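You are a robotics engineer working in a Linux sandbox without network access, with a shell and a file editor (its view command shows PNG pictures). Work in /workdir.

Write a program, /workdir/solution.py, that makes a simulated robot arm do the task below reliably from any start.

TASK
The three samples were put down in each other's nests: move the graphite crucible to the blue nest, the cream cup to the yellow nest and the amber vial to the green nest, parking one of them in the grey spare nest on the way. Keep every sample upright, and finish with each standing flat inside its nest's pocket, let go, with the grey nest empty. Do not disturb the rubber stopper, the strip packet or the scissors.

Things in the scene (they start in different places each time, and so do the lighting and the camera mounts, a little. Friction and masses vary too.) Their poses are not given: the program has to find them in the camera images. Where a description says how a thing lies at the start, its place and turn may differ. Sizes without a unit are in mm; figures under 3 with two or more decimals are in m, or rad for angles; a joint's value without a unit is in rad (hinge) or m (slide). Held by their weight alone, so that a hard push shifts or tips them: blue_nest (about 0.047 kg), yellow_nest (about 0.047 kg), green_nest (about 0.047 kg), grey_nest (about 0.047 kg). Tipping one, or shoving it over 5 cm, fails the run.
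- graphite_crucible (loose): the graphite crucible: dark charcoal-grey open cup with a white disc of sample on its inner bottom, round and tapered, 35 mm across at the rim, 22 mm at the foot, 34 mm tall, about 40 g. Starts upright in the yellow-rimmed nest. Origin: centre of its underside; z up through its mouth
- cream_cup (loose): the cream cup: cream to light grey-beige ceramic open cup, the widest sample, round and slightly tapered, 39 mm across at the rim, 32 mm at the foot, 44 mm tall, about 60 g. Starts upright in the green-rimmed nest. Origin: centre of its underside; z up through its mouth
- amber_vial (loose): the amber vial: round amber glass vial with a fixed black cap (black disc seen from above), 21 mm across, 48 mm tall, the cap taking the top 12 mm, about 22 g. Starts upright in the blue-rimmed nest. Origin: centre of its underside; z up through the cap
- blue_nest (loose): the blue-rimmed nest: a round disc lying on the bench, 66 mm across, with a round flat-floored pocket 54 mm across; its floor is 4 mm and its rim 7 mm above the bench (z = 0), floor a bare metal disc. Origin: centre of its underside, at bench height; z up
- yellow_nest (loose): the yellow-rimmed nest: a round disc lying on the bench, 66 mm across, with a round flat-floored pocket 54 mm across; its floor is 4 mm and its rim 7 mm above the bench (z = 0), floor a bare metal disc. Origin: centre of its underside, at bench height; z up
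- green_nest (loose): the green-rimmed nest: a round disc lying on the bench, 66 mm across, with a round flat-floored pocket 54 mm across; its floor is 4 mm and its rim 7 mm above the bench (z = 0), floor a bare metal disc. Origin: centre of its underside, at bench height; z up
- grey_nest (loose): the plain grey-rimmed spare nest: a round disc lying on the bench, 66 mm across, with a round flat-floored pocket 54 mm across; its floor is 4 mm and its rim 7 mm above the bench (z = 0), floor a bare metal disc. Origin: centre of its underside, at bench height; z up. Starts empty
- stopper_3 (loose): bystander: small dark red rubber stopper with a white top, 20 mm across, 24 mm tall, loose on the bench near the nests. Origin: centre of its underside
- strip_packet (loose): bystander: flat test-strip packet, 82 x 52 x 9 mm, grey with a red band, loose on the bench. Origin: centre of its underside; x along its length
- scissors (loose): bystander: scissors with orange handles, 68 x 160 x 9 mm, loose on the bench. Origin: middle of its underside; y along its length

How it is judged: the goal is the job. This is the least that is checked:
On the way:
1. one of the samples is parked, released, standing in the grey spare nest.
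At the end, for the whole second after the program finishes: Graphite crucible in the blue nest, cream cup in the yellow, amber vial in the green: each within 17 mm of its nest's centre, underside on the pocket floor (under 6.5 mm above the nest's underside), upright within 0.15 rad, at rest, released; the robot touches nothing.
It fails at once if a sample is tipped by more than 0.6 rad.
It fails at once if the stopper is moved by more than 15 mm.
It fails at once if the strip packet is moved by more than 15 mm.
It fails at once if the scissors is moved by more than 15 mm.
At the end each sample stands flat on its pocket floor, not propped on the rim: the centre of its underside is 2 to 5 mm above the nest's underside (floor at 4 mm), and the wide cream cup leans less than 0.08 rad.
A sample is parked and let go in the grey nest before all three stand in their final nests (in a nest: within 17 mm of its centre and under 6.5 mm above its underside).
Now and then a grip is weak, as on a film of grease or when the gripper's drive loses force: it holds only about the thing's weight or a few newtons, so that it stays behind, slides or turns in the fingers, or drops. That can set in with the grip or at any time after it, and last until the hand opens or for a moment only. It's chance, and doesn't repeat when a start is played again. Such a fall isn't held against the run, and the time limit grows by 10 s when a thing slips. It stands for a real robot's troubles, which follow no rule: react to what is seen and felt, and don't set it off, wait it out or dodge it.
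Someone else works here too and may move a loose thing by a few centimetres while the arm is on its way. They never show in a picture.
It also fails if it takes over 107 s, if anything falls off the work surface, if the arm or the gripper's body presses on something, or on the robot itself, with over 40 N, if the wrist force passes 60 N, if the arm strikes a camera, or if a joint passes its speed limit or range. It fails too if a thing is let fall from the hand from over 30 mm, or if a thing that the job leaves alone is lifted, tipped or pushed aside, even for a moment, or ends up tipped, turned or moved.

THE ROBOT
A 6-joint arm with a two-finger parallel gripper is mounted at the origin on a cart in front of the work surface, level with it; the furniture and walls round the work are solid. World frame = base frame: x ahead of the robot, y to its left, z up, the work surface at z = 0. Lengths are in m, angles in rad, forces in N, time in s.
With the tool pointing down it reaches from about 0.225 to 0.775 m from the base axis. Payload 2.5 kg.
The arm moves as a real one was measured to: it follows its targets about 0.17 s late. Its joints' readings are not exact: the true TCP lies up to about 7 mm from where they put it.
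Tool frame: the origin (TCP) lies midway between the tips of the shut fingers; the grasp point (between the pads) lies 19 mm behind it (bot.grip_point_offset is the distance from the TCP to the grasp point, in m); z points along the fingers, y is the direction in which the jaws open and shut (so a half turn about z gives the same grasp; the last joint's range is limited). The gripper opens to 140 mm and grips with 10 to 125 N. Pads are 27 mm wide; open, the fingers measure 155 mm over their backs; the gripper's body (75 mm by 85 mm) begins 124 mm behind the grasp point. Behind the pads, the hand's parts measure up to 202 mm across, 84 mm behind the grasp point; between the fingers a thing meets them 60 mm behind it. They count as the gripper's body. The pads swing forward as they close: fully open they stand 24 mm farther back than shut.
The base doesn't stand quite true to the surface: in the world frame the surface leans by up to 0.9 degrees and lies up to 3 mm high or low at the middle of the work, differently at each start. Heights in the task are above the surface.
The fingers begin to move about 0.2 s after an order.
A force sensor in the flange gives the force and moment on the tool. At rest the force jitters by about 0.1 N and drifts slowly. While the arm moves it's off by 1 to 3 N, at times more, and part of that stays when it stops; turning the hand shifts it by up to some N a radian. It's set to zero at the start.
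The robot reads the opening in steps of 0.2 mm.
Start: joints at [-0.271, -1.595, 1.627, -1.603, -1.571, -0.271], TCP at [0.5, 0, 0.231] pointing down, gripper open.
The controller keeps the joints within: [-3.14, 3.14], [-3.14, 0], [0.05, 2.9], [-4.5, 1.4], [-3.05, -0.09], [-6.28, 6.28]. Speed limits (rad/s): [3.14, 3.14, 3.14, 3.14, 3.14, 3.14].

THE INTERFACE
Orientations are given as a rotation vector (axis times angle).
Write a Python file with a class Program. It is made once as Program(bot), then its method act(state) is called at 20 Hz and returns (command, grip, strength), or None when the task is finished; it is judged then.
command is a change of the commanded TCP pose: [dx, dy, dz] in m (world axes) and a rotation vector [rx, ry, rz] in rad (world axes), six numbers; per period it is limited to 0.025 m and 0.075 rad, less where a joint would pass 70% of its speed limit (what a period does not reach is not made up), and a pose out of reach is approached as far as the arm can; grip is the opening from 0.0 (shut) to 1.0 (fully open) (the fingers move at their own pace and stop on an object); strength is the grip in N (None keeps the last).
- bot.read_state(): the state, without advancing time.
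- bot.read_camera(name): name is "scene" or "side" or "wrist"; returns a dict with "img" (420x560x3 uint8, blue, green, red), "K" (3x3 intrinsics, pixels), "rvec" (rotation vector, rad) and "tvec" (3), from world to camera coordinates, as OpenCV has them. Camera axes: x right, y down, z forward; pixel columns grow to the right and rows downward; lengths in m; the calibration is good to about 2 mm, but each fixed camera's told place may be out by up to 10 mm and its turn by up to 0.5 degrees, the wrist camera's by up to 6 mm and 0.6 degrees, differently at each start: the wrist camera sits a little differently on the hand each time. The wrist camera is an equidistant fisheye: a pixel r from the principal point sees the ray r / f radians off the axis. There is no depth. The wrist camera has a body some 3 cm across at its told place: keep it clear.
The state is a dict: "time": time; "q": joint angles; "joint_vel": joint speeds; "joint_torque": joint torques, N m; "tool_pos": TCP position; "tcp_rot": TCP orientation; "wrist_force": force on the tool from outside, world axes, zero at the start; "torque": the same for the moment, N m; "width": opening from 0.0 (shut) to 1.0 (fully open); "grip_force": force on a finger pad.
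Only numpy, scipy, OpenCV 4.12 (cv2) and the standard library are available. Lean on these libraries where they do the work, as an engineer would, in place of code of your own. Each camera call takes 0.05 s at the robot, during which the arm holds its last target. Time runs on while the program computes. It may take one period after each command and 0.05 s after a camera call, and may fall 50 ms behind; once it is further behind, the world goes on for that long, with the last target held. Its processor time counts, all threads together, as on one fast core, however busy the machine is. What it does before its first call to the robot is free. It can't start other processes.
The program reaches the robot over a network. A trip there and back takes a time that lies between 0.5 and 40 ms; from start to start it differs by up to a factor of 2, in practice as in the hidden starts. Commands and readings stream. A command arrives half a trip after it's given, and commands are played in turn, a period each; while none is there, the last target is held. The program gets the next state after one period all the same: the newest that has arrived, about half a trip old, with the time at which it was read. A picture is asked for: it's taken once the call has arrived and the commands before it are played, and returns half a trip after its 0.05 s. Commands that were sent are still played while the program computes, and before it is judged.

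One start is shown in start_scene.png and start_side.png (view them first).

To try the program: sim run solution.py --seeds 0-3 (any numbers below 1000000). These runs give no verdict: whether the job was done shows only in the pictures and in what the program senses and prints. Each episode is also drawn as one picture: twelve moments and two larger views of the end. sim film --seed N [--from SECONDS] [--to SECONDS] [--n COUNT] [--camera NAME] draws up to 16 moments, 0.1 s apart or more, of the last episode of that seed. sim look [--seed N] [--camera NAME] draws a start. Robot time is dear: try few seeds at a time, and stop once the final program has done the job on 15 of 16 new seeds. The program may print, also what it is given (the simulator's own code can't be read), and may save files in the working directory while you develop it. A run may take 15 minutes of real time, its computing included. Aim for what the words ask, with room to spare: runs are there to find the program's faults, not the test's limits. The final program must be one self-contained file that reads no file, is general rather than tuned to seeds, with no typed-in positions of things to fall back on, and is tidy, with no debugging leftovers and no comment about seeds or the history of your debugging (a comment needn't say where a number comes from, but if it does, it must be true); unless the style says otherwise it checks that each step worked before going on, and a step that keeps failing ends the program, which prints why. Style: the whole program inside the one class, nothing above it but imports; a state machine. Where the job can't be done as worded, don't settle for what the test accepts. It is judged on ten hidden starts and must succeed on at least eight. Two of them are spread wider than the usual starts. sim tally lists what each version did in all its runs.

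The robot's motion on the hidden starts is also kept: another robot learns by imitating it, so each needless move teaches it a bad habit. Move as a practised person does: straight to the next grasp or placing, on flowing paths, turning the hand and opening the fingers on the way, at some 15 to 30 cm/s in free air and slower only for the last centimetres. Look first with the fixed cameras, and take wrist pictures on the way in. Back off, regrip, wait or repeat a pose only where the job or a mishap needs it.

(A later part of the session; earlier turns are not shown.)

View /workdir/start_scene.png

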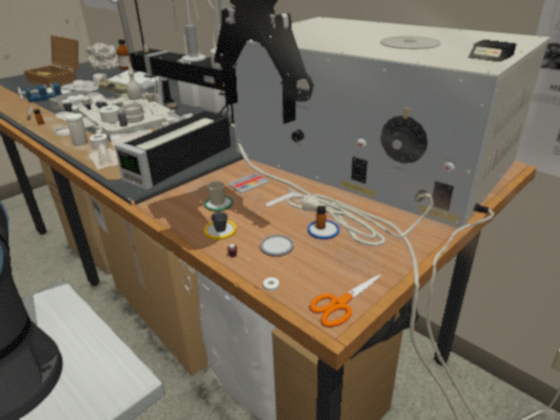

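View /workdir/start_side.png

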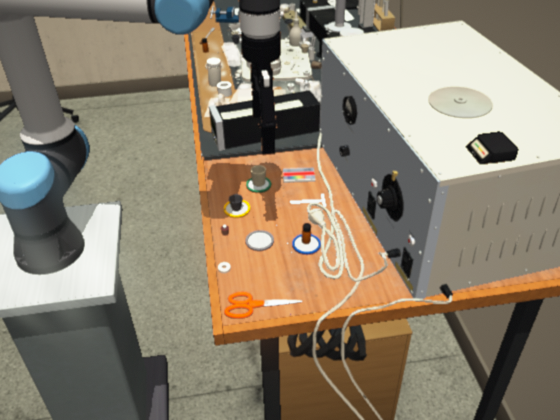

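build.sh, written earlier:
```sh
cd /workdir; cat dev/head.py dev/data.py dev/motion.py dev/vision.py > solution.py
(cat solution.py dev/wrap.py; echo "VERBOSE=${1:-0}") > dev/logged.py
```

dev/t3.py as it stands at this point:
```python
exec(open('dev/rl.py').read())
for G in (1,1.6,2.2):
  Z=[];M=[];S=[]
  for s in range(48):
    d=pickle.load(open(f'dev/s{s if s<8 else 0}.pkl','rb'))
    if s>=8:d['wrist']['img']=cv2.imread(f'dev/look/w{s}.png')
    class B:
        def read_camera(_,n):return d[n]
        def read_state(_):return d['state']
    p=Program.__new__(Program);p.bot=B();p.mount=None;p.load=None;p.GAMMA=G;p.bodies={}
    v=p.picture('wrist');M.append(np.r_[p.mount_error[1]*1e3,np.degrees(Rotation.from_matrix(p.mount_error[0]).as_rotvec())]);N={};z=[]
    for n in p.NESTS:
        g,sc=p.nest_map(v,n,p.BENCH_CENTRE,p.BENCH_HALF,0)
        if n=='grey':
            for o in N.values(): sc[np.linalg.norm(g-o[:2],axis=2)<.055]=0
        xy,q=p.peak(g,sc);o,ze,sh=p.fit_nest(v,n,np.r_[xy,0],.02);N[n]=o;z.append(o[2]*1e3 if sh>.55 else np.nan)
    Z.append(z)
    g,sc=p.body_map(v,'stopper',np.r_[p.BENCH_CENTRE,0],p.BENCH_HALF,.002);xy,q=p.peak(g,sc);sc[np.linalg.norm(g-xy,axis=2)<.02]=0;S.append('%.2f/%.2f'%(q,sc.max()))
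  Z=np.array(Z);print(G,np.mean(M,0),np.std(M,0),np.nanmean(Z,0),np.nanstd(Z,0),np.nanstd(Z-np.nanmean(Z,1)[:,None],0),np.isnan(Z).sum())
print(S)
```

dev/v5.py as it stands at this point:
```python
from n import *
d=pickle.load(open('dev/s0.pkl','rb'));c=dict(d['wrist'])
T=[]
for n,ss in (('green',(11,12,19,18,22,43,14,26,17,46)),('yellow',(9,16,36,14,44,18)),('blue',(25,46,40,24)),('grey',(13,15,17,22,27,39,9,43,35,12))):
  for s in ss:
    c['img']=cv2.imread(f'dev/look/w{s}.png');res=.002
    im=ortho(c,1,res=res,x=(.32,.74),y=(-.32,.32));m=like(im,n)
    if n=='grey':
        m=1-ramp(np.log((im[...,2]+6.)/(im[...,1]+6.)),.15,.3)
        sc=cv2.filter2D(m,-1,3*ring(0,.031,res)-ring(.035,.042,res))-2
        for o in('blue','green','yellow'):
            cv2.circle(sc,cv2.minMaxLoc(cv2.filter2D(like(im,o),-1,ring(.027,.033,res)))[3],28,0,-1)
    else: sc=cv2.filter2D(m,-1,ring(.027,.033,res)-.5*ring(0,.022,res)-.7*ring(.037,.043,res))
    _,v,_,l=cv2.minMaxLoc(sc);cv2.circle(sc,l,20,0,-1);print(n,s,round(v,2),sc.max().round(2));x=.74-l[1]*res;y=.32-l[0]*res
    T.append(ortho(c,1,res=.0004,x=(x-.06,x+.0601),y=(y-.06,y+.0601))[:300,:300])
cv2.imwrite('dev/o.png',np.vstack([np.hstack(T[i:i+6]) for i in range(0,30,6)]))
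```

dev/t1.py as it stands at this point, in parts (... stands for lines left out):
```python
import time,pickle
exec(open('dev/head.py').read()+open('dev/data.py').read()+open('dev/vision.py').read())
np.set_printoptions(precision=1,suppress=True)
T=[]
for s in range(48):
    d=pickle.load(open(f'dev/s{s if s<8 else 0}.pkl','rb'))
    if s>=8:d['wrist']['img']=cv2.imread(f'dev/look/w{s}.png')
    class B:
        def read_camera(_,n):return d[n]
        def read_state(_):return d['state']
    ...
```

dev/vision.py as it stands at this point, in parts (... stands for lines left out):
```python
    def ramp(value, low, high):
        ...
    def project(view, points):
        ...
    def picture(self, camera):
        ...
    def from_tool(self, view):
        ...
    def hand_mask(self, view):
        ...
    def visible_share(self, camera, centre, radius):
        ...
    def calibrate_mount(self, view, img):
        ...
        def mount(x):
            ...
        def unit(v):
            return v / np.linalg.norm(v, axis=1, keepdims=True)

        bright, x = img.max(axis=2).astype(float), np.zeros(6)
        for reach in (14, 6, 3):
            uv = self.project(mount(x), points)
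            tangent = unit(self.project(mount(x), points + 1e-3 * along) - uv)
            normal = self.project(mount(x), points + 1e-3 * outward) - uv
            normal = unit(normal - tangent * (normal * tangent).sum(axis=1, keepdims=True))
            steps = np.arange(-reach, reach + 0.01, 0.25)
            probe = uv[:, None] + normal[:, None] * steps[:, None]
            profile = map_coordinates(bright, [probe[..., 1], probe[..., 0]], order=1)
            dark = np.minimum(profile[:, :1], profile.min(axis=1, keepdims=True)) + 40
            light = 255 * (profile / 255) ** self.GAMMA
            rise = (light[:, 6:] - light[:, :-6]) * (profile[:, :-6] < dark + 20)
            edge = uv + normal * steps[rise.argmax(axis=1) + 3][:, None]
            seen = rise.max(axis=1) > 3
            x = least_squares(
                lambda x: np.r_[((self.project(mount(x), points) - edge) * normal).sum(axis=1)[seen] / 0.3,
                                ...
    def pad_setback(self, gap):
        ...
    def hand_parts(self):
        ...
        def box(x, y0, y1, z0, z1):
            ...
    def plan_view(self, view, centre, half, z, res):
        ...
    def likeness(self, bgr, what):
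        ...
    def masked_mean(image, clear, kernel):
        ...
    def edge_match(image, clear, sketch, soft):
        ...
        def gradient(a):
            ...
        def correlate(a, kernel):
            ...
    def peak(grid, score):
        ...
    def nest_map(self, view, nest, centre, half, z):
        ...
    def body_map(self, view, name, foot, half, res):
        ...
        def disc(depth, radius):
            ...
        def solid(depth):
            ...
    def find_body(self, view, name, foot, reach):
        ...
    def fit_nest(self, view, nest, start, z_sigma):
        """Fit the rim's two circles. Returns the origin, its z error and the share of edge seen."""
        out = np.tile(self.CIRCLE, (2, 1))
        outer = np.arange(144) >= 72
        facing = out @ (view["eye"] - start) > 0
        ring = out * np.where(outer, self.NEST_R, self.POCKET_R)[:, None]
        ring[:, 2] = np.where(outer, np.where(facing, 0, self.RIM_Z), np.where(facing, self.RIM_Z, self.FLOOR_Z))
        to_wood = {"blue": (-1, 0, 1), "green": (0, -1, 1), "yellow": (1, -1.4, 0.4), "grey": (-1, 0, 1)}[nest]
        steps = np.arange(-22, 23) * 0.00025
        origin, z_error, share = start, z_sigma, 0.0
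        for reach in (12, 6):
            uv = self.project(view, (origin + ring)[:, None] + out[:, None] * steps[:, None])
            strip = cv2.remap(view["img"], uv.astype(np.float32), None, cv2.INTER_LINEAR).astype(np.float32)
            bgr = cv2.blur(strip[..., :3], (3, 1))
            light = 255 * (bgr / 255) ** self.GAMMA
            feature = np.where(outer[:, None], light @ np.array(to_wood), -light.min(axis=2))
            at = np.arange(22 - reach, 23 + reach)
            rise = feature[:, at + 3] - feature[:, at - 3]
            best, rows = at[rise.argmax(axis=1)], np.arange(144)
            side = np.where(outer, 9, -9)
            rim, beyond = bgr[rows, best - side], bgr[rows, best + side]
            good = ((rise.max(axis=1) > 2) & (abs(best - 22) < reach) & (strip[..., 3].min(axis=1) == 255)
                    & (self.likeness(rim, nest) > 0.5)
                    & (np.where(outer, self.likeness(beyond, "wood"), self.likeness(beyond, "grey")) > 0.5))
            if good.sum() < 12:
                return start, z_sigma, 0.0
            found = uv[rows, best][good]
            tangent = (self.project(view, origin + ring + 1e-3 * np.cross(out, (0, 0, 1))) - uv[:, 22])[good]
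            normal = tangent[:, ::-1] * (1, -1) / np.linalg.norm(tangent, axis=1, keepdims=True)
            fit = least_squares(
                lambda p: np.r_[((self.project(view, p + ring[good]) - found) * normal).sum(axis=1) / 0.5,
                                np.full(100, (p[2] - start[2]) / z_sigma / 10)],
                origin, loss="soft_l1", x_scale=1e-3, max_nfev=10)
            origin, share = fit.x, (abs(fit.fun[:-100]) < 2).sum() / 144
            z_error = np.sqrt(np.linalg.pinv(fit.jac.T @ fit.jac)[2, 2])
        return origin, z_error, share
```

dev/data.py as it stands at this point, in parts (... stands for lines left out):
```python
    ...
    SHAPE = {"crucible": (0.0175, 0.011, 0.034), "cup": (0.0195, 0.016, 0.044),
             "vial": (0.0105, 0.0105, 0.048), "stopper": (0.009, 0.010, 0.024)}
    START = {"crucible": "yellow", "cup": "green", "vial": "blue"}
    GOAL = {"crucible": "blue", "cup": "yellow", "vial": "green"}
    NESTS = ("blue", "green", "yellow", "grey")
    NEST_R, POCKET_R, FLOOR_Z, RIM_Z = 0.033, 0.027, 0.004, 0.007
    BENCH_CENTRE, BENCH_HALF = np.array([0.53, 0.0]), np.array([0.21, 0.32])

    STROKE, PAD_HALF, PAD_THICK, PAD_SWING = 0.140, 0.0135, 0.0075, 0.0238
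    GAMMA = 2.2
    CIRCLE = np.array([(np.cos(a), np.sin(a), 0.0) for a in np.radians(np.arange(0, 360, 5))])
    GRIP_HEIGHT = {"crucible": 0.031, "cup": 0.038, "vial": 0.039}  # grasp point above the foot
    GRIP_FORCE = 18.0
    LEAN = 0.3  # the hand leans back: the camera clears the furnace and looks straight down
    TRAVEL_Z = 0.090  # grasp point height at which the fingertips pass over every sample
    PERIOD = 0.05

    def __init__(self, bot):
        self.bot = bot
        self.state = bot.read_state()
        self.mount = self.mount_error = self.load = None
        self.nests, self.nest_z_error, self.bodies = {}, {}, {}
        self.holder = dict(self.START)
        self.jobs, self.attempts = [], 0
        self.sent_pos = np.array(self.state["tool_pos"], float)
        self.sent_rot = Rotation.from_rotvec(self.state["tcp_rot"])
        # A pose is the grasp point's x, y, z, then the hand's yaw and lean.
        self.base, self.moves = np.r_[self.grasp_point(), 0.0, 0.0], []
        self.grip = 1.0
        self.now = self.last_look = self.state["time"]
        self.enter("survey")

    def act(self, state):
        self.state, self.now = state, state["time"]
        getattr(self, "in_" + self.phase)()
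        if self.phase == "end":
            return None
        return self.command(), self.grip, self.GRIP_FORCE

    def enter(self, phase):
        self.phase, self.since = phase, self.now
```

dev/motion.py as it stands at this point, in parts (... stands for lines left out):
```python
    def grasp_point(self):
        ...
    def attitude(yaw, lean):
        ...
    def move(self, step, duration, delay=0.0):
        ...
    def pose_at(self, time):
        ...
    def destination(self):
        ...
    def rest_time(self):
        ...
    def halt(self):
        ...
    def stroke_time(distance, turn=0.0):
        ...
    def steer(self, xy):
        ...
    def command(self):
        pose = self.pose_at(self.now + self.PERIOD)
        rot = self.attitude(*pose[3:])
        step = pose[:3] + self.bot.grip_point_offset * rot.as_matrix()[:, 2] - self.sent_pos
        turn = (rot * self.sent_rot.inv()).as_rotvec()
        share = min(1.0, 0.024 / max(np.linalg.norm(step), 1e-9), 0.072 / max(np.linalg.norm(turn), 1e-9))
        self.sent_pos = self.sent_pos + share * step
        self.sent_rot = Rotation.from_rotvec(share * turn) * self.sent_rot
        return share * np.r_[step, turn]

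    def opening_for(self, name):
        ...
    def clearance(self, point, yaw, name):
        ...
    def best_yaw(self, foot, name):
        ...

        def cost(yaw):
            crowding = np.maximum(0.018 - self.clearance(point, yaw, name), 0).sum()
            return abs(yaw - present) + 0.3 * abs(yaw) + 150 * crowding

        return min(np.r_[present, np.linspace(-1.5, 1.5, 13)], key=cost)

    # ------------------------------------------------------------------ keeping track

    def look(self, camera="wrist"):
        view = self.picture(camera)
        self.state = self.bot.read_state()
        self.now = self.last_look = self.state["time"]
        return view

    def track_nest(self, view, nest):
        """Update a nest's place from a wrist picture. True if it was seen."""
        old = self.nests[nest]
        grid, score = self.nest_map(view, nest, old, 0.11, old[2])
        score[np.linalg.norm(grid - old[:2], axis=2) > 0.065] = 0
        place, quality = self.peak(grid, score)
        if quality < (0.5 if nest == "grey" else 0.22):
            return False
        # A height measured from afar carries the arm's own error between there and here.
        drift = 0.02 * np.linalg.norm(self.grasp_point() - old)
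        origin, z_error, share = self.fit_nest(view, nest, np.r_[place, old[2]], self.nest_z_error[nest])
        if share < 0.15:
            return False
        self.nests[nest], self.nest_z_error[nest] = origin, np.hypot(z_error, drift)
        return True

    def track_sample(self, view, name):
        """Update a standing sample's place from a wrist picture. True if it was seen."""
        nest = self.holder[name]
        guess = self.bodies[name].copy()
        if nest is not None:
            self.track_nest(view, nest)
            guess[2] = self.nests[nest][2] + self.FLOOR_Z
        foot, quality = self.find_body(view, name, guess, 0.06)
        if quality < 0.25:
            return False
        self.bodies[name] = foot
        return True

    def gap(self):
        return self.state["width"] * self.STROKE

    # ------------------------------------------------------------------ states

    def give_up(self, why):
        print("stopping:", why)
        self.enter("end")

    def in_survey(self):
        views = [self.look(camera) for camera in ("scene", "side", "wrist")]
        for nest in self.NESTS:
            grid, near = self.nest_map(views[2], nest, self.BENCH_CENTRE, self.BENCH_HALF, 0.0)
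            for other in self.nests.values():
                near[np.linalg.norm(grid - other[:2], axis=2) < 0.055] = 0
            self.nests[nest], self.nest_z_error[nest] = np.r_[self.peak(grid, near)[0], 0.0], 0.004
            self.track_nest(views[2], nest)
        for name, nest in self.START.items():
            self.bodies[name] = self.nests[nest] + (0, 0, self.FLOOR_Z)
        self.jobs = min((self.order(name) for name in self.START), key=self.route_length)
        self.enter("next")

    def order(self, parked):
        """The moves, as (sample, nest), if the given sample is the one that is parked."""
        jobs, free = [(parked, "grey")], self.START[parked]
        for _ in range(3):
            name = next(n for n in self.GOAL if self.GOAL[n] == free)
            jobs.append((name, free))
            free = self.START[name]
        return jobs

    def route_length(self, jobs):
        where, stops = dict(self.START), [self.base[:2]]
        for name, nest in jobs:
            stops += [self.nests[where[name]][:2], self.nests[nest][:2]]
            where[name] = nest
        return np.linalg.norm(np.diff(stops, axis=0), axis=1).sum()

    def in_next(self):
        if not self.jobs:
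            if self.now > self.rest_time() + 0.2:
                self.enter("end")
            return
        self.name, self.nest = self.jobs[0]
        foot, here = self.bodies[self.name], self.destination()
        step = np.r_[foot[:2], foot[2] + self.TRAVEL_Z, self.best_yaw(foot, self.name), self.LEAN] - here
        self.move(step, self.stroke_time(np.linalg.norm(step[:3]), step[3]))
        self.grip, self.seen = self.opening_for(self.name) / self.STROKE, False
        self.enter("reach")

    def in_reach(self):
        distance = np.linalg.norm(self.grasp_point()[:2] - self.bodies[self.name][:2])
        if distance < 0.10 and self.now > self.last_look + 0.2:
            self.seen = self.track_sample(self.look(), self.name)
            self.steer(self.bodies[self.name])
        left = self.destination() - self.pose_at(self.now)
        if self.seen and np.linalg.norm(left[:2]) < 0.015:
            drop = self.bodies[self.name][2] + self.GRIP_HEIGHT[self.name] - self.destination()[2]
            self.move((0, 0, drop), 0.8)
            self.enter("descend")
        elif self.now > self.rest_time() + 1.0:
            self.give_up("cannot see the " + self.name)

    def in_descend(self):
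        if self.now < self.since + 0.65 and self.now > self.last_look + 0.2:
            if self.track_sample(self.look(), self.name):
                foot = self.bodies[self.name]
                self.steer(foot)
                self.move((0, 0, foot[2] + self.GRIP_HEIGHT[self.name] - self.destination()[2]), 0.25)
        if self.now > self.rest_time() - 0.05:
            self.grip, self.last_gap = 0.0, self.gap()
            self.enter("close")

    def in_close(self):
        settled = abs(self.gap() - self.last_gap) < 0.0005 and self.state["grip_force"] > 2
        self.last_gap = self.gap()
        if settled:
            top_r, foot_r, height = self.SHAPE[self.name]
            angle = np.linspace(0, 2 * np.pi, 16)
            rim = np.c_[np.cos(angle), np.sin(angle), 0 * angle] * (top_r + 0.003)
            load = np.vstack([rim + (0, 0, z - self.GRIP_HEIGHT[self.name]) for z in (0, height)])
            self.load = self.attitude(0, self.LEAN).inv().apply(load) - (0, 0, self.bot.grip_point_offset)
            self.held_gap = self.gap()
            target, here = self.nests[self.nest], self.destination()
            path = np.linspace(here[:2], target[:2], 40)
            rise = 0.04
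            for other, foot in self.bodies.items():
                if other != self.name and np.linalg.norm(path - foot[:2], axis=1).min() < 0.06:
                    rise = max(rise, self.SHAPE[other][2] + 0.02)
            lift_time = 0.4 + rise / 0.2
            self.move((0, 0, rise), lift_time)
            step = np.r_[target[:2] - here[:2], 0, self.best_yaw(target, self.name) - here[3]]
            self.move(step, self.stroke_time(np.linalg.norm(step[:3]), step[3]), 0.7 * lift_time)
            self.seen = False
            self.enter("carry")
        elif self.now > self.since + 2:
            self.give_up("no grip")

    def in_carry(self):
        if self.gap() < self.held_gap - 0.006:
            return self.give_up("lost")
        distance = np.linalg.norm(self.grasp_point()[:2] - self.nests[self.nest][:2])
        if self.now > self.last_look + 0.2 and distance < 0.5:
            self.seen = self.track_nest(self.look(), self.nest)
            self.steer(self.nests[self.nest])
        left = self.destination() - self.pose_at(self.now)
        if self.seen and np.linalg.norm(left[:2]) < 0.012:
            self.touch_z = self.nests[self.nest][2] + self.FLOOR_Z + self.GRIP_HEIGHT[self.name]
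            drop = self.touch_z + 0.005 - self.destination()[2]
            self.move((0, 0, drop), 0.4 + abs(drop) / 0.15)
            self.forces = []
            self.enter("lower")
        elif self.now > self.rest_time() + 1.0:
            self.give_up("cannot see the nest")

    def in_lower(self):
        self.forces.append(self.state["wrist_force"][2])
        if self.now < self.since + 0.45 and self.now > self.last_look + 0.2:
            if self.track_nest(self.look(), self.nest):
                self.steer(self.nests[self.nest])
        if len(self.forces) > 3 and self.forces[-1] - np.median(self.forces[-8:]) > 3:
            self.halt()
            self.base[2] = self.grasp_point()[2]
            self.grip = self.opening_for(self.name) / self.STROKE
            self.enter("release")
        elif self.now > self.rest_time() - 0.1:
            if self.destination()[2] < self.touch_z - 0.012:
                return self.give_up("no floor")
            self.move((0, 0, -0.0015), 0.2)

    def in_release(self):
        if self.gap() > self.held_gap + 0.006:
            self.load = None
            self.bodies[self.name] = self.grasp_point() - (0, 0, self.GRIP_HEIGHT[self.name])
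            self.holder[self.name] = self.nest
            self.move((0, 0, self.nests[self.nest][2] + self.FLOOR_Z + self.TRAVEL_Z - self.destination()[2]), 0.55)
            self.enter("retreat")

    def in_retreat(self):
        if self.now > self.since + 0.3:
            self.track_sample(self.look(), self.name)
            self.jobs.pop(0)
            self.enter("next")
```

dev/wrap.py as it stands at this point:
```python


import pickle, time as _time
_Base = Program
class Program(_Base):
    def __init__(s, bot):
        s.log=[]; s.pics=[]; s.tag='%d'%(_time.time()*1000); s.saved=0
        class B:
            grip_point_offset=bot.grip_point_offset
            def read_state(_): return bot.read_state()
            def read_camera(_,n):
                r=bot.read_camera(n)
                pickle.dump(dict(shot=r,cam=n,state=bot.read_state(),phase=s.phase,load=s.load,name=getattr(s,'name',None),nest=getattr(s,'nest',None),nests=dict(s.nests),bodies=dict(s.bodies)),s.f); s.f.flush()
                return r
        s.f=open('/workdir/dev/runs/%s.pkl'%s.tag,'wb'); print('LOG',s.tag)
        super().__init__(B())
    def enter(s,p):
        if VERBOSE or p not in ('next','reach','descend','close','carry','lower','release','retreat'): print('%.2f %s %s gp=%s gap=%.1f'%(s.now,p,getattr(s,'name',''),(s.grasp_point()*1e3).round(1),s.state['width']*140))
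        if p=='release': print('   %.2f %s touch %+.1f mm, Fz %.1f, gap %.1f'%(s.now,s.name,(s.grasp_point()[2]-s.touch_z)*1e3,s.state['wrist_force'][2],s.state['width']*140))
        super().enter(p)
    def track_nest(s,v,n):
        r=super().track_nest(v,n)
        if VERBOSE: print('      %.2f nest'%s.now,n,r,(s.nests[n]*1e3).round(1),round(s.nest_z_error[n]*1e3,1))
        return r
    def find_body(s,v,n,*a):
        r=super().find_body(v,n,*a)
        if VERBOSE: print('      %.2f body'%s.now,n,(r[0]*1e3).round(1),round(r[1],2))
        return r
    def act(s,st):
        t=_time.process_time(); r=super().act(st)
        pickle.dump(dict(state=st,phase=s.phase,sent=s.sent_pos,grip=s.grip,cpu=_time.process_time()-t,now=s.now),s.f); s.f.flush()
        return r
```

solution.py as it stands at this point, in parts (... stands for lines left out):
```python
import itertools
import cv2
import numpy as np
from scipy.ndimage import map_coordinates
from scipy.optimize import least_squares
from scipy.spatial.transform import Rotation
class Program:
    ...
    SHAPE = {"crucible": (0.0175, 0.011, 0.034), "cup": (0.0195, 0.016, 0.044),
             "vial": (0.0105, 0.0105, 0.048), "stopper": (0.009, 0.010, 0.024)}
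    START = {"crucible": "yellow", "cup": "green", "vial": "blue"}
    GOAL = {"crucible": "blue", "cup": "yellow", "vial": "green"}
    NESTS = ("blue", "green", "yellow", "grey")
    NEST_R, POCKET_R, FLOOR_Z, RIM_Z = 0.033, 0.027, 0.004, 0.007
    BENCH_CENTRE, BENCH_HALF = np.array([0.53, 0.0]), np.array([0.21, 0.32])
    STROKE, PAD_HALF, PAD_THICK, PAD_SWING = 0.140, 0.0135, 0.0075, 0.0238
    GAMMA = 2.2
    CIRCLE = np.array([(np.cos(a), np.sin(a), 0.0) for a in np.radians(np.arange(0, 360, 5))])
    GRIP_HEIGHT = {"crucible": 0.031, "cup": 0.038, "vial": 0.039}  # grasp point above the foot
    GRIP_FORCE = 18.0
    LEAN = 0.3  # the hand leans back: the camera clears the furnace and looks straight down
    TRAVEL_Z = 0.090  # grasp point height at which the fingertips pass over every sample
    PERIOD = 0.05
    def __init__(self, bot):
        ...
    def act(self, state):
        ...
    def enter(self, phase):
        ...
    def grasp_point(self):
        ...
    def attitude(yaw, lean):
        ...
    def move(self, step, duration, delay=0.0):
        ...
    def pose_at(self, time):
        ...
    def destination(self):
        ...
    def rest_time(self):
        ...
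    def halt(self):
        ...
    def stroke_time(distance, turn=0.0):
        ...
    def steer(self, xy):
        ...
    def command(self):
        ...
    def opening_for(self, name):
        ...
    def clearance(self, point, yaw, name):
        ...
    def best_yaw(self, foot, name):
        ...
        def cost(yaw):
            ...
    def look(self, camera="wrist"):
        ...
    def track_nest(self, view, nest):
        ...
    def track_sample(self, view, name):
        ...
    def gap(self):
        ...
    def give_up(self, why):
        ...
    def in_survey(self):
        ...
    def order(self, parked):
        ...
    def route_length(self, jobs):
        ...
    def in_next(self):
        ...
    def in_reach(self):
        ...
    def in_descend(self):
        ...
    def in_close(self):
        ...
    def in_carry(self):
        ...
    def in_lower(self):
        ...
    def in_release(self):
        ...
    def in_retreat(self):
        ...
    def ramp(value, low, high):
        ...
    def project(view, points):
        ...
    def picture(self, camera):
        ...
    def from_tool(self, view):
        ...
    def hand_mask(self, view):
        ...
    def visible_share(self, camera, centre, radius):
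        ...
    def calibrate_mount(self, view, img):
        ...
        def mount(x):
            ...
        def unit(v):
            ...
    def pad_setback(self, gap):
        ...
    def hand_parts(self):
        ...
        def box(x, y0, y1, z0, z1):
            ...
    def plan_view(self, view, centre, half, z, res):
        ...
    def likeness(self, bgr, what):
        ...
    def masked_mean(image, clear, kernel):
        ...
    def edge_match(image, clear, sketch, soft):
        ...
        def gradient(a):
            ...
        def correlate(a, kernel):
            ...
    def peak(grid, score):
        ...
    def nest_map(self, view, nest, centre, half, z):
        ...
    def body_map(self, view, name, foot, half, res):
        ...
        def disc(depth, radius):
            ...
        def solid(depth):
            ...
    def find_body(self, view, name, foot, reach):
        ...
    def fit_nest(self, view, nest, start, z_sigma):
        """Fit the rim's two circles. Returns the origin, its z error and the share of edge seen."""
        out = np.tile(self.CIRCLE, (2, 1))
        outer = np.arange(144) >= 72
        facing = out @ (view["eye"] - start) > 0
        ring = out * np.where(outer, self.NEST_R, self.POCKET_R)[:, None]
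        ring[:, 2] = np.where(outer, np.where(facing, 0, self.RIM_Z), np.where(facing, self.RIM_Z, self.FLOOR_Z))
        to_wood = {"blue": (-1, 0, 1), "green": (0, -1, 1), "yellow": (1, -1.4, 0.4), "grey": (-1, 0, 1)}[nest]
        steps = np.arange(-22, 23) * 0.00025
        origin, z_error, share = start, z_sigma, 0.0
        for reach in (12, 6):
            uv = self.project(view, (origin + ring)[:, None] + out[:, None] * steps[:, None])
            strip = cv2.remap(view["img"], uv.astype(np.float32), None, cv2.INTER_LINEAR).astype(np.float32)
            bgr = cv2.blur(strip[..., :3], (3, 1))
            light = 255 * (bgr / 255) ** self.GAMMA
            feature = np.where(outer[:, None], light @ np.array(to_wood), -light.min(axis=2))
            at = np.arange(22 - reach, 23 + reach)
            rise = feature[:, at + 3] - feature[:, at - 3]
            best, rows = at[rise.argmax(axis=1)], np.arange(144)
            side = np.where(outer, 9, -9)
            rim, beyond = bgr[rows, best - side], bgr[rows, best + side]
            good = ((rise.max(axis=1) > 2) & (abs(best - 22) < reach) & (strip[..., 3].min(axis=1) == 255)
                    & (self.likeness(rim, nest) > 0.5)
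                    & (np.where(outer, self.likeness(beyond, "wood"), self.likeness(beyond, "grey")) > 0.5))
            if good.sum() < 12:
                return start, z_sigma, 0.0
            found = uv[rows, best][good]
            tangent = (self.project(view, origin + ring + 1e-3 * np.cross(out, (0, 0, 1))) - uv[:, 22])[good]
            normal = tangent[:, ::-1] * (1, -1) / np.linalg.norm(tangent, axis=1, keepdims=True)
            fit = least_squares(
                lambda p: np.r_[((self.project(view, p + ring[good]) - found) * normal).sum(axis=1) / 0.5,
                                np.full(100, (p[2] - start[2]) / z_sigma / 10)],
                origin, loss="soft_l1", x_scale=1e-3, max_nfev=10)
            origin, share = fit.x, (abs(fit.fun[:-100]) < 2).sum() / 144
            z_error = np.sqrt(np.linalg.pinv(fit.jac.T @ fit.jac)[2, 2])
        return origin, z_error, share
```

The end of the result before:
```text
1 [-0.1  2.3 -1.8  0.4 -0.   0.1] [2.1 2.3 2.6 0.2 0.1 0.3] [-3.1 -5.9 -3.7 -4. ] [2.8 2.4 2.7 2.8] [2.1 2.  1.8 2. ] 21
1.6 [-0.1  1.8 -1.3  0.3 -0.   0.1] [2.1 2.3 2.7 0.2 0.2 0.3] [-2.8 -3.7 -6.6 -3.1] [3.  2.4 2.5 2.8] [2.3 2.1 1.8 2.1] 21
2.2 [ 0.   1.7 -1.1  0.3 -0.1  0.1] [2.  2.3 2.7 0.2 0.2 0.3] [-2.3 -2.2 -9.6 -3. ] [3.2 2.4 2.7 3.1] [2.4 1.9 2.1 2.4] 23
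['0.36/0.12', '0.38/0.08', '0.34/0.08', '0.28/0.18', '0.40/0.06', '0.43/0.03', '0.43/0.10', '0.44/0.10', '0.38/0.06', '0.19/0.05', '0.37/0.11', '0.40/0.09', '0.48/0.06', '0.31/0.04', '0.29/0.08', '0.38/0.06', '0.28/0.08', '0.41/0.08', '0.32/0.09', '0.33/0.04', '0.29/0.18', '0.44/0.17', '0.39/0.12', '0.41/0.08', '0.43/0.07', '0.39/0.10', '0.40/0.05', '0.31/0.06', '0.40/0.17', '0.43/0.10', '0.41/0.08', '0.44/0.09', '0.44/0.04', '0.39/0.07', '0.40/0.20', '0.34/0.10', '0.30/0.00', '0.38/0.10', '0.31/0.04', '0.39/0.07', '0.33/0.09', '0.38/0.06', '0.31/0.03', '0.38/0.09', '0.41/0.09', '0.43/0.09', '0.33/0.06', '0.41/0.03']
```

```bash
cd /workdir; cat > dev/t4.py <<'E'
src=open('solution.py').read()
import pickle
for G,y,k in [(1,'(0, -1, 0)',1),(1.5,'(0, -1, 0)',1),(1.5,'(1, 0, 0)',1),(1.5,'(1, -0.5, 0)',1),(2.2,'(1, 0, 0)',1),(1.5,'(0, -1, 0.7)',1)]:
  exec(src.replace('(1, -1.4, 0.4)',y));Z=[];H=[]
  for s in range(48):
    d=pickle.load(open(f'dev/s{s if s<8 else 0}.pkl','rb'))
    if s>=8:d['wrist']['img']=cv2.imread(f'dev/look/w{s}.png')
    class B:
        def read_camera(_,n):return d[n]
        def read_state(_):return d['state']
    p=Program.__new__(Program);p.bot=B();p.mount=None;p.load=None;p.bodies={}
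    v=p.picture('wrist');p.GAMMA=G;N={};z=[]
    for n in p.NESTS:
        g,sc=p.nest_map(v,n,p.BENCH_CENTRE,p.BENCH_HALF,0)
        if n=='grey':
            for o in N.values(): sc[np.linalg.norm(g-o[:2],axis=2)<.055]=0
        xy,q=p.peak(g,sc);o,ze,sh=p.fit_nest(v,n,np.r_[xy,0],.02);N[n]=o;z.append(o[2]*1e3 if sh>.55 else np.nan)
        if n=='yellow':H.append(sh)
    Z.append(z)
  Z=np.array(Z);print(G,y,np.nanmean(Z,0).round(1),np.nanstd(Z,0).round(1),np.nanstd(Z-np.nanmean(Z,1)[:,None],0).round(1),np.mean(H))
E
python3 dev/t4.py
```

```text
1 (0, -1, 0) [-2.5 -5.1 -4.1 -3.3] [2.8 2.4 2.6 2.9] [2.1 2.  1.8 2.1] 0.7355324074074074
1.5 (0, -1, 0) [-2.6 -3.8 -6.8 -3. ] [3.  2.4 2.6 2.9] [2.2 2.1 1.8 2.2] 0.7424768518518517
1.5 (1, 0, 0) [-2.6 -3.8  0.  -3. ] [3.  2.4 3.2 2.9] [2.4 2.1 2.3 2.2] 0.7866030092592592
1.5 (1, -0.5, 0) [-2.6 -3.8 -4.8 -3. ] [3.  2.4 2.8 2.9] [2.2 2.1 1.9 2.2] 0.773726851851852
2.2 (1, 0, 0) [-2.3 -2.2 -0.9 -3. ] [3.2 2.4 3.9 3.1] [2.5 1.9 2.7 2.2] 0.6870659722222222
1.5 (0, -1, 0.7) [-2.6 -3.8 -7.6 -3. ] [3.  2.4 3.6 2.9] [2.5 2.2 2.9 2.2] 0.6657986111111112
```

```bash
cd /workdir; python3 - <<'E'
s=open('dev/vision.py').read()
s=s.replace("(1, -1.4, 0.4)","(1, -0.3, 0)").replace("(profile / 255) ** self.GAMMA","(profile / 255) ** 2.2  # undo the gamma, which shifts blurred edges").replace("(bgr / 255) ** self.GAMMA","(bgr / 255) ** 1.5")
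s=s.replace("ring = out * np.where(outer, self.NEST_R, self.POCKET_R)[:, None]","ring = out * (np.where(outer, self.NEST_R, self.POCKET_R)[:, None] - self.EDGE_BIAS)")
s=s.replace("[seen] / 0.3","[seen] / 0.5")
open('dev/vision.py','w').write(s)
s=open('dev/data.py').read()
s=s.replace("    GAMMA = 2.2\n","    EDGE_BIAS = 0.0002  # a nest's circles look this much smaller than they are\n")
a=s.index("    PERIOD")
s=s[:a]+'''    PERIOD = 0.05
    MAX_ATTEMPTS = 5

    def __init__(self, bot):
        self.bot = bot
        self.state = bot.read_state()
        self.now = self.last_look = self.state["time"]
        self.mount = self.mount_error = self.load = self.next_camera = self.view = None
        self.fixed_views, self.offsets = {}, {}
        self.nests, self.nest_z_error, self.bodies = {}, {}, {}
        self.holder = dict(self.START)
        self.jobs, self.attempts, self.final_checks = [], 0, 0
        self.sent_pos = np.array(self.state["tool_pos"], float)
        self.sent_rot = Rotation.from_rotvec(self.state["tcp_rot"])
        # A pose is the grasp point's x, y, z, then the hand's yaw and lean.
        self.base, self.moves = np.r_[self.grasp_point(), 0.0, 0.0], []
        self.grip, self.forces = 1.0, []
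        self.enter("survey")

    def act(self, state):
        self.state, self.now = state, state["time"]
        self.view = self.look(self.next_camera) if self.next_camera else None
        self.next_camera = None
        self.forces = self.forces[-8:] + [self.state["wrist_force"][2]]
        getattr(self, "in_" + self.phase)()
        if self.phase == "end":
            return None
        return self.command(), self.grip, self.GRIP_FORCE

    def enter(self, phase):
        self.phase, self.since = phase, self.now
'''
open('dev/data.py','w').write(s)
s=open('dev/motion.py').read()
s=s.replace('''        pose = self.pose_at(self.now + self.PERIOD)
''','''        # A picture stalls the commands for a period: run half of that ahead beforehand.
        pose = self.pose_at(self.now + self.PERIOD * (1.6 if self.next_camera else 1.0))
''')
s=s[:s.index("    # ------------------------------------------------------------------ keeping track")]+'''    # ------------------------------------------------------------------ keeping track

    def look(self, camera):
        view = self.picture(camera)
        self.now = self.last_look = self.state["time"]
        return view

    def look_due(self):
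        return self.now > self.last_look + 0.18

    def gap(self):
        return self.state["width"] * self.STROKE

    def push(self):
        """Rise of the upward force on the hand over its recent level."""
        return self.forces[-1] - np.median(self.forces)

    def distance_to(self, place):
        return np.linalg.norm(self.grasp_point()[:2] - place[:2])

    def still_to_go(self):
        return np.linalg.norm((self.destination() - self.pose_at(self.now))[:2])

    def seated(self, name, nest):
        """Whether a sample's whole foot is inside a nest's pocket."""
        off = np.linalg.norm(self.bodies[name][:2] - self.nests[nest][:2])
        return off < min(self.POCKET_R - self.SHAPE[name][1] - 0.001, 0.013)

    def offset(self, camera, place):
        """What to add to a position seen by a camera near place to get the wrist camera's position."""
        if camera == "wrist":
            return np.zeros(3)
        nearest = min(self.nests, key=lambda n: np.linalg.norm(self.nests[n] - place))
        return self.offsets[camera][nearest]

    def track_nest(self, view, nest):
        """Update a nest's place from a picture. True if it was seen."""
        old, camera = self.nests[nest], view["camera"]
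        offset = self.offset(camera, old)
        grid, score = self.nest_map(view, nest, old - offset, 0.11, old[2] - offset[2])
        grid = grid + offset[:2]
        shift = np.linalg.norm(grid - old[:2], axis=2)
        score[shift > 0.065] = 0
        score[shift > 0.012] *= 0.8
        for other, origin in self.nests.items():
            if other != nest:
                score[np.linalg.norm(grid - origin[:2], axis=2) < 0.04] = 0
        place, quality = self.peak(grid, score)
        if quality < (0.45 if nest == "grey" else 0.24):
            return False
        origin = np.r_[place, old[2]]
        if camera == "wrist":
            origin, z_error, share = self.fit_nest(view, nest, origin, self.nest_z_error[nest])
            if share < 0.2:
                return False
            # A height measured from afar carries the arm's own error between there and here.
            self.nest_z_error[nest] = np.hypot(z_error, 0.02 * np.linalg.norm(self.grasp_point() - old))
            if np.linalg.norm(origin[:2] - old[:2]) < 0.012:
                for offsets in self.offsets.values():
                    offsets[nest] = offsets[nest] + origin - old
        elif np.linalg.norm(origin - old) < 0.004:
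            return True
        self.nests[nest] = origin
        for name, holder in self.holder.items():
            if holder == nest:
                self.bodies[name] = self.bodies[name] + origin - old
        return True

    def track_sample(self, view, name, reach=0.06):
        """Update a standing sample's place from a wrist picture. True if it was seen."""
        for nest, origin in list(self.nests.items()):
            if np.linalg.norm(origin[:2] - self.bodies[name][:2]) < 0.06:
                self.track_nest(view, nest)
        guess = self.bodies[name]
        foot, quality = self.find_body(view, name, guess, reach)
        if quality < (0.22 if np.linalg.norm(foot - guess) < 0.012 else 0.32):
            return False
        self.put(name, foot)
        return True

    def put(self, name, foot):
        """Record where a sample stands, in a nest or on the bench."""
        nest = min(self.nests, key=lambda n: np.linalg.norm(self.nests[n][:2] - foot[:2]))
        inside = np.linalg.norm(self.nests[nest][:2] - foot[:2]) < self.NEST_R
        self.holder[name] = nest if inside else None
        self.bodies[name] = np.r_[foot[:2], self.nests[nest][2] + self.FLOOR_Z * inside]

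    def track_stopper(self, view):
        if "stopper" in self.bodies and self.distance_to(self.bodies["stopper"]) < 0.15:
            grid, score = self.body_map(view, "stopper", self.bodies["stopper"], 0.07, 0.002)
            place, quality = self.peak(grid, score)
            if quality > 0.25:
                self.bodies["stopper"] = np.r_[place, self.bodies["stopper"][2]]

    def survey_nests(self, views):
        """Find the nests in all three pictures. Returns the name of one that is missing, or None."""
        self.nests, self.offsets, sightings = {}, {}, {}
        holder, self.holder = self.holder, {}
        trusted = []
        for nest in self.NESTS:
            maps = {}
            for camera, view in views.items():
                grid, maps[camera] = self.nest_map(view, nest, self.BENCH_CENTRE, self.BENCH_HALF, 0.0)
                for other in self.nests.values():
                    maps[camera][np.linalg.norm(grid - other[:2], axis=2) < 0.055] = 0
            # The cameras disagree by up to 2 cm, so each one's votes are spread that far.
            votes = sum(m + cv2.dilate(m, np.ones((17, 17))) for m in maps.values()) + maps["wrist"]
            rough, quality = self.peak(grid, votes)
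            if quality < 1.0:
                self.holder = holder
                return nest
            near = np.linalg.norm(grid - rough, axis=2) < 0.03
            sightings[nest] = {c: np.r_[self.peak(grid, m * near)[0], 0.0] for c, m in maps.items()}
            self.nests[nest], _, share = self.fit_nest(views["wrist"], nest, sightings[nest]["wrist"], 0.004)
            self.nest_z_error[nest] = 0.004
            if share > 0.3:
                trusted.append(nest)
        self.holder = holder
        if not trusted:
            return "any"
        for camera in ("scene", "side"):
            own = {n: self.nests[n] - sightings[n][camera] for n in trusted}
            usual = np.median(list(own.values()), axis=0)
            self.offsets[camera] = {n: own[n] if n in own and np.linalg.norm(own[n] - usual) < 0.01 else usual
                                    for n in self.NESTS}
        for nest in set(self.NESTS) - set(trusted):
            self.nests[nest] = sightings[nest]["side"] + self.offsets["side"][nest]
        return None

    def order(self, parked):
        """The moves, as (sample, nest), if the given sample is the one that is parked."""
        jobs, free = [(parked, "grey")], self.START[parked]
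        for _ in range(3):
            name = next(n for n in self.GOAL if self.GOAL[n] == free)
            jobs.append((name, free))
            free = self.START[name]
        return jobs

    def route_length(self, jobs):
        where, stops = dict(self.START), [self.base[:2]]
        for name, nest in jobs:
            stops += [self.nests[where[name]][:2], self.nests[nest][:2]]
            where[name] = nest
        return np.linalg.norm(np.diff(stops, axis=0), axis=1).sum()

    # ------------------------------------------------------------------ states

    def give_up(self, why):
        """Stop for good, with the reason."""
        print("stopping:", why)
        self.enter("end")

    def retry(self, why):
        """Let go, rise clear and start the present move afresh, unless it has failed too often."""
        self.attempts += 1
        if self.attempts >= self.MAX_ATTEMPTS:
            return self.give_up(f"{why}, and moving the {self.name} has now failed {self.attempts} times")
        print("trying again:", why)
        self.halt()
        self.load, self.grip = None, self.opening_for(self.name) / self.STROKE
        self.rise()
        self.enter("recover")

    def rise(self):
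        step = max(self.bodies[self.name][2] + self.TRAVEL_Z - self.destination()[2], 0.0)
        self.move((0, 0, step), 0.55)

    def in_survey(self):
        """Find everything, and choose which sample to park."""
        views = {camera: self.look(camera) for camera in ("scene", "side", "wrist")}
        self.fixed_views = {camera: views[camera] for camera in ("scene", "side")}
        missing = self.survey_nests(views)
        if missing:
            self.attempts += 1
            if self.attempts >= self.MAX_ATTEMPTS:
                self.give_up(f"cannot find {missing} nest")
            return
        for name, nest in self.START.items():
            self.put(name, self.nests[nest])
        bench = np.r_[self.BENCH_CENTRE, np.mean([origin[2] for origin in self.nests.values()])]
        for camera, least in (("wrist", 0.2), ("side", 0.08)):
            offset = self.offset(camera, bench)
            grid, score = self.body_map(views[camera], "stopper", bench - offset, self.BENCH_HALF, 0.002)
            place, quality = self.peak(grid, score)
            if quality > least:
                self.bodies["stopper"] = np.r_[place + offset[:2], bench[2]]
                break
        self.jobs, self.attempts = min((self.order(name) for name in self.START), key=self.route_length), 0
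        self.enter("next")

    def in_next(self):
        """Set off for the next sample, shaping the hand on the way."""
        if not self.jobs:
            return self.enter("check")
        self.name, self.nest = self.jobs[0]
        foot = self.bodies[self.name]
        step = np.r_[foot[:2], foot[2] + self.TRAVEL_Z, self.best_yaw(foot, self.name), self.LEAN] - self.destination()
        self.move(step, self.stroke_time(np.linalg.norm(step[:3]), step[3]))
        self.grip, self.seen = self.opening_for(self.name) / self.STROKE, False
        self.enter("reach")

    def job_done(self):
        self.jobs.pop(0)
        self.attempts = 0
        self.enter("next")
        self.in_next()

    def aim(self, name, foot):
        """Correct the path, and the yaw if need be, for a target that has been seen again."""
        self.steer(foot)
        turn = self.best_yaw(foot, name) - self.destination()[3]
        if abs(turn) > 0.01:
            self.move((0, 0, 0, turn), self.stroke_time(0, turn))

    def in_reach(self):
        """Travel above the samples; go down once the wrist camera has seen the one wanted."""
        if self.view:
            self.seen = self.track_sample(self.view, self.name, 0.09 if self.attempts else 0.06)
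            if self.seen and self.seated(self.name, self.nest):
                return self.job_done()
            self.track_stopper(self.view)
            self.aim(self.name, self.bodies[self.name])
        foot = self.bodies[self.name]
        turned = abs(self.destination() - self.pose_at(self.now))[3] < 0.15
        if self.seen and turned and self.still_to_go() < 0.015:
            self.move((0, 0, foot[2] + self.GRIP_HEIGHT[self.name] - self.destination()[2]), 0.75)
            self.enter("descend")
        elif self.now > max(self.rest_time(), self.since) + 0.8:
            self.enter("search")
        elif self.look_due() and self.distance_to(foot) < 0.11:
            top = foot + (0, 0, self.SHAPE[self.name][2])
            if self.visible_share("wrist", top, self.SHAPE[self.name][0]) > 0.8:
                self.next_camera = "wrist"

    def in_descend(self):
        """Bring the fingers down around the sample, trimming the aim on the way."""
        if self.push() > 8:
            return self.retry(f"the fingers met something above the {self.name}")
        if self.view:
            aimed = self.destination()[:2]
            if not self.track_sample(self.view, self.name):
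                return self.retry(f"the {self.name} went out of sight")
            foot = self.bodies[self.name]
            if np.linalg.norm(foot[:2] - aimed) > 0.012:
                return self.retry(f"the {self.name} was moved")
            self.steer(foot)
            self.move((0, 0, foot[2] + self.GRIP_HEIGHT[self.name] - self.destination()[2]), 0.25)
        elif self.look_due() and self.now < self.since + 0.55:
            self.next_camera = "wrist"
        elif self.now > self.rest_time() - 0.12:
            self.grip, self.held_gap = 0.0, self.gap()
            self.enter("close")

    def in_close(self):
        """Wait for the fingers to stop, and check that they stopped on the sample."""
        stopped = abs(self.gap() - self.held_gap) < 0.0005 and self.now > self.since + 0.33
        self.held_gap = self.gap()
        if stopped and abs(self.gap() - 2 * self.SHAPE[self.name][0]) < 0.005:
            self.start_carry()
        elif self.now > self.since + 1.0:
            self.retry(f"the fingers did not close on the {self.name}")

    def start_carry(self):
        top_r, _, height = self.SHAPE[self.name]
        outline = np.vstack([self.CIRCLE[::4] * (top_r + 0.002) + (0, 0, z - self.GRIP_HEIGHT[self.name])
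                             for z in (0, height)])
        self.load = self.attitude(0, self.LEAN).inv().apply(outline) - (0, 0, self.bot.grip_point_offset)
        self.holder[self.name] = None
        target, here = self.nests[self.nest], self.destination()
        path, rise = np.linspace(here[:2], target[:2], 40), 0.04
        for other, foot in self.bodies.items():
            if other != self.name and np.linalg.norm(path - foot[:2], axis=1).min() < 0.06:
                rise = max(rise, self.SHAPE[other][2] + 0.02)
        lift_time = 0.4 + rise / 0.2
        self.move((0, 0, rise), lift_time)
        step = np.r_[target[:2] - here[:2], 0, self.best_yaw(target, self.name) - here[3]]
        step[2] = target[2] + self.FLOOR_Z - self.bodies[self.name][2]
        self.move(step, self.stroke_time(np.linalg.norm(step[:3]), step[3]), 0.65 * lift_time)
        self.seen, self.misses = False, 0
        self.enter("carry")

    def dropped(self):
        """Start a recovery if the fingers have closed past the sample."""
        if self.gap() > self.held_gap - 0.007:
            return False
        self.put(self.name, self.grasp_point())
        self.retry(f"the {self.name} slipped out of the fingers")
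        return True

    def watch_nest(self):
        """Ask for a picture of the target nest from the camera that sees it best past the hand."""
        rim = self.nests[self.nest] + (0, 0, self.RIM_Z)
        merit = {camera: bonus + self.visible_share(camera, rim - self.offset(camera, rim), 0.03)
                 for camera, bonus in (("wrist", 0.25), ("side", 0.2), ("scene", 0.0))}
        self.next_camera = sorted(merit, key=merit.get, reverse=True)[self.misses % 3]

    def in_carry(self):
        """Carry the sample over to its nest; go down once the nest has been seen from close by."""
        if self.dropped():
            return
        if self.view:
            found = self.track_nest(self.view, self.nest)
            self.misses = 0 if found else self.misses + 1
            self.seen = found and self.distance_to(self.nests[self.nest]) < 0.09
            self.aim(self.name, self.nests[self.nest])
        target = self.nests[self.nest]
        turned = abs(self.destination() - self.pose_at(self.now))[3] < 0.15
        if (self.seen or self.misses > 5) and turned and self.still_to_go() < 0.012:
            self.touch_z = target[2] + self.FLOOR_Z + self.GRIP_HEIGHT[self.name]
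            drop = self.touch_z + 0.004 - self.destination()[2]
            self.move((0, 0, drop), 0.4 + abs(drop) / 0.15)
            self.enter("lower")
        elif self.look_due() and self.distance_to(target) < 0.13 and self.now > self.since + 0.6:
            self.watch_nest()

    def in_lower(self):
        """Go down, the last millimetres slowly, until the pocket floor is felt."""
        if self.dropped():
            return
        height = self.grasp_point()[2] - self.touch_z
        if self.view and self.track_nest(self.view, self.nest):
            if np.linalg.norm(self.nests[self.nest][:2] - self.destination()[:2]) > 0.008:
                self.halt()
                self.move((0, 0, max(self.touch_z + 0.03 - self.base[2], 0)), 0.3)
                self.enter("carry")
            return self.steer(self.nests[self.nest])
        felt = self.push() > (2.5 if height < 0.008 else 6.0)
        if felt or height < -0.008:
            self.halt()
            self.base[2] = self.grasp_point()[2]
            self.grip = self.opening_for(self.name) / self.STROKE
            self.enter("release")
        elif self.look_due() and self.now < self.since + 0.25:
            self.watch_nest()
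        elif self.now > self.rest_time() - 0.12:
            self.move((0, 0, -0.0015), 0.2)

    def in_release(self):
        if self.gap() > self.held_gap + 0.003:
            self.load = None
            self.put(self.name, self.grasp_point())
            self.rise()
            self.enter("retreat")
        elif self.now > self.since + 1.5:
            self.give_up("the fingers do not open")

    def in_retreat(self):
        """Rise from the sample and check that it stands in the pocket."""
        if self.view and self.track_sample(self.view, self.name):
            if self.seated(self.name, self.nest):
                self.job_done()
            else:
                self.retry(f"the {self.name} is not inside the {self.nest} nest")
        elif self.now > self.since + 1.2:
            self.retry(f"the {self.name} cannot be seen standing in the {self.nest} nest")
        elif self.look_due() and self.now > self.since + 0.17:
            self.next_camera = "wrist"

    def in_recover(self):
        if self.now > self.since + 0.45:
            self.enter("next")

    def in_search(self):
        """The sample is not where it was expected: look over the whole bench for it."""
        bench = np.r_[self.BENCH_CENTRE, self.bodies[self.name][2]]
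        found = []
        for camera in ("wrist", "side"):
            view, offset = self.look(camera), self.offset(camera, self.bodies[self.name])
            foot, quality = self.find_body(view, self.name, bench - offset, 0.3)
            found.append((quality, foot + offset))
        quality, foot = max(found, key=lambda entry: entry[0])
        if quality > 0.25:
            self.put(self.name, foot)
        self.retry(f"the {self.name} was not standing where expected")

    def in_check(self):
        """With the hand clear, confirm that every sample still stands in its own nest."""
        if self.now < self.rest_time() + 0.1:
            return
        doubtful = set(self.GOAL)
        for camera in ("wrist", "side", "scene"):
            view = self.look(camera) if doubtful else None
            for name in sorted(doubtful):
                nest = self.GOAL[name]
                self.track_nest(view, nest)
                centre = self.nests[nest] + (0, 0, self.FLOOR_Z) - self.offset(camera, self.nests[nest])
                foot, quality = self.find_body(view, name, centre, 0.014)
                if quality > 0.2 and np.linalg.norm(foot - centre) < 0.014:
                    doubtful.remove(name)
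        self.final_checks += 1
        if not doubtful:
            print("all three samples stand in their own nests")
            self.enter("end")
        elif self.final_checks > 2:
            self.give_up("cannot confirm the place of the " + " and the ".join(sorted(doubtful)))
        else:
            self.jobs = [(name, self.GOAL[name]) for name in sorted(doubtful)]
            self.enter("next")
'''
open('dev/motion.py','w').write(s)
s=open('dev/wrap.py').read()
s=s.replace("if VERBOSE: print('      %.2f nest'%s.now,n,r,","if VERBOSE or not r: print('      %.2f nest'%s.now,v['camera'],n,r,").replace("if VERBOSE: print('      %.2f body'%s.now,n,","if VERBOSE or r[1]<.33: print('      %.2f body'%s.now,s.phase,v['camera'],n,")
s=s.replace("'release','retreat')","'release','retreat','survey','check')")
s=s.replace("        super().enter(p)","        super().enter(p)\n    def job_done(s):\n        print('        seated off',((s.bodies[s.name]-s.nests[s.nest])*1e3).round(1),'yaw %.2f'%s.destination()[3]); super().job_done()")
s=s.replace("import pickle, time as _time","import pickle, time as _time\nnp.set_printoptions(suppress=True)")
open('dev/wrap.py','w').write(s)
E
sh dev/build.sh 0; sim run dev/logged.py --seeds 9-12
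```

```text
seed 9: ran (23.65 s, 0.31 s of it while the program computed)
  peaks (forces smoothed over 0.04 s; joint_speed as a share of its limit): {'wrist_N': 18.05, 'joint_speed': 0.38}; upsets: ['grey_nest was moved 22 mm at 3.2 s']
  printed:
    LOG 1799218842527
       4.97 vial touch -2.5 mm, Fz 7.5, gap 19.0
            seated off [ 1.6 -0.4  4. ] yaw 0.00
       9.87 crucible touch +0.9 mm, Fz 12.6, gap 32.7
            seated off [ 0.3 -0.3  4. ] yaw 0.00
       15.41 cup touch -0.9 mm, Fz 6.7, gap 36.9
            seated off [ 1.9 -1.3  4. ] yaw 0.00
          16.99 body reach wrist vial [ 573.7 -184.7    7.2] 0.26
          17.31 body descend wrist vial [ 573.8 -184.6    6.4] 0.31
          17.62 body descend wrist vial [ 573.6 -184.5    6.8] 0.33
       21.25 vial touch +1.5 mm, Fz 8.9, gap 19.0
          21.82 body retreat wrist vial [447.3 156.6   5. ] 0.23
            seated off [0.5 0.6 4. ] yaw 0.00
          22.23 body check wrist vial [447.7 156.4   4.7] 0.07
          22.35 body check scene vial [436.4 155.9   4. ] 0.28
    all three samples stand in their own nests
    22.35 end vial gp=[446.9 156.   93.9] gap=51.0
seed 10: ran (24.9 s, 0.29 s of it while the program computed)
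  peaks (forces smoothed over 0.04 s; joint_speed as a share of its limit): {'wrist_N': 17.94, 'joint_speed': 0.47}
  printed:
    LOG 1799218842928
       4.71 vial touch +3.8 mm, Fz 10.3, gap 18.5
            seated off [0.5 0.5 4. ] yaw 0.00
          8.22 nest side blue False [470.5   1.3   4.5] 1.3
          8.54 nest side blue False [470.5   1.3   4.5] 1.3
          8.85 nest wrist blue False [470.5   1.3   4.5] 1.3
       10.17 crucible touch +1.0 mm, Fz 9.1, gap 32.5
            seated off [0.3 2.9 4. ] yaw 0.00
       16.11 cup touch -0.0 mm, Fz 8.3, gap 37.1
            seated off [0.8 0.3 4. ] yaw 1.00
       22.51 vial touch +1.1 mm, Fz 11.9, gap 19.0
            seated off [ 0.5 -0.7  4. ] yaw 1.00
          23.48 nest wrist blue False [470.5   1.4   4.5] 1.1
          23.48 body check wrist crucible [ 359.5 -109.6    8.5] 0.0
          23.48 nest wrist yellow False [542.9 -78.2   2.1] 1.2
          23.48 body check wrist cup [532.9 -69.2   6.1] 0.0
          23.54 body check side crucible [464.8  25.8   4. ] 0.07
          23.54 body check side cup [538.3 -59.4   4. ] 0.24
    all three samples stand in their own nests
    23.60 end vial gp=[468.9 220.6  98.3] gap=51.0
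seed 11: ran (29.09 s, 0.28 s of it while the program computed)
  peaks (forces smoothed over 0.04 s; joint_speed as a share of its limit): {'wrist_N': 18.23, 'joint_speed': 0.38}
  printed:
    LOG 1799218843336
       5.06 cup touch -3.2 mm, Fz 10.1, gap 36.8
            seated off [ 1.5 -1.   4. ] yaw 0.00
    trying again: the vial slipped out of the fingers
    8.47 recover vial gp=[492.   -8.2  77.8] gap=1.2
       12.49 vial touch -1.0 mm, Fz 5.3, gap 19.2
            seated off [ 1.5 -0.8  4. ] yaw 0.00
       18.09 crucible touch -1.4 mm, Fz 11.8, gap 32.8
            seated off [-0.1 -0.3  4. ] yaw 0.00
       23.49 cup touch -0.3 mm, Fz 6.0, gap 36.8
            seated off [0.7 2.5 4. ] yaw 0.00
          24.48 body check wrist vial [623.4 -26.3   4. ] 0.2
          24.53 body check side vial [619.2 -25.2   4. ] 0.0
          24.60 body check scene vial [595.1 -39.6   4. ] 0.15
          25.61 body reach wrist vial [623.1 -26.1   3.1] 0.27
            seated off [0.8 1.8 4. ] yaw 0.00
          26.07 nest wrist blue False [477.8  -5.3  -0.9] 4.3
          26.07 body check wrist crucible [ 366.8 -116.3    3.1] 0.0
          26.07 body check wrist cup [510.  178.    2.1] 0.19
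          26.13 body check side cup [506.8 184.2   4. ] 0.19
          26.19 body check scene cup [488.6 163.6   4. ] 0.1
            seated off [0.3 2.5 4. ] yaw 0.00
          27.67 body check wrist vial [623.  -25.7   4.4] 0.2
          27.73 body check side vial [619.2 -25.2   4. ] 0.0
          27.79 body check scene vial [595.6 -39.4   4. ] 0.14
    stopping: cannot confirm the place of the vial
    27.79 end cup gp=[510.2 177.8  92.1] gap=68.9
seed 12: ran (21.76 s, 0.47 s of it while the program computed)
  peaks (forces smoothed over 0.04 s; joint_speed as a share of its limit): {'wrist_N': 17.17, 'joint_speed': 0.39}
  printed:
    LOG 1799218842503
       4.45 vial touch +0.1 mm, Fz 10.4, gap 19.2
            seated off [ 0.7 -0.3  4. ] yaw 0.00
       9.59 crucible touch +0.6 mm, Fz 7.0, gap 32.5
            seated off [ 0.8 -0.2  4. ] yaw 0.00
       14.72 cup touch +3.4 mm, Fz 6.1, gap 36.8
            seated off [ 0.8 -2.1  4. ] yaw 0.00
       19.38 vial touch -0.3 mm, Fz 5.5, gap 19.2
            seated off [ 1.  -0.3  4. ] yaw 0.00
          20.35 nest wrist blue False [486.  -59.4   1.9] 1.0
          20.35 body check wrist crucible [ 375.  -170.4    5.9] 0.0
          20.35 nest wrist yellow False [442.9 147.3   0.8] 1.2
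          20.35 body check wrist cup [442.  144.3   4.8] 0.06
    all three samples stand in their own nests
    20.46 end vial gp=[630.6 -79.1  98.4] gap=51.0
seed 9 drawn, picture: /workdir/pics/film_13_9.png
seed 10 drawn, picture: /workdir/pics/film_13_10.png
seed 11 drawn, picture: /workdir/pics/film_13_11.png
seed 12 drawn, picture: /workdir/pics/film_13_12.png
4 run
```

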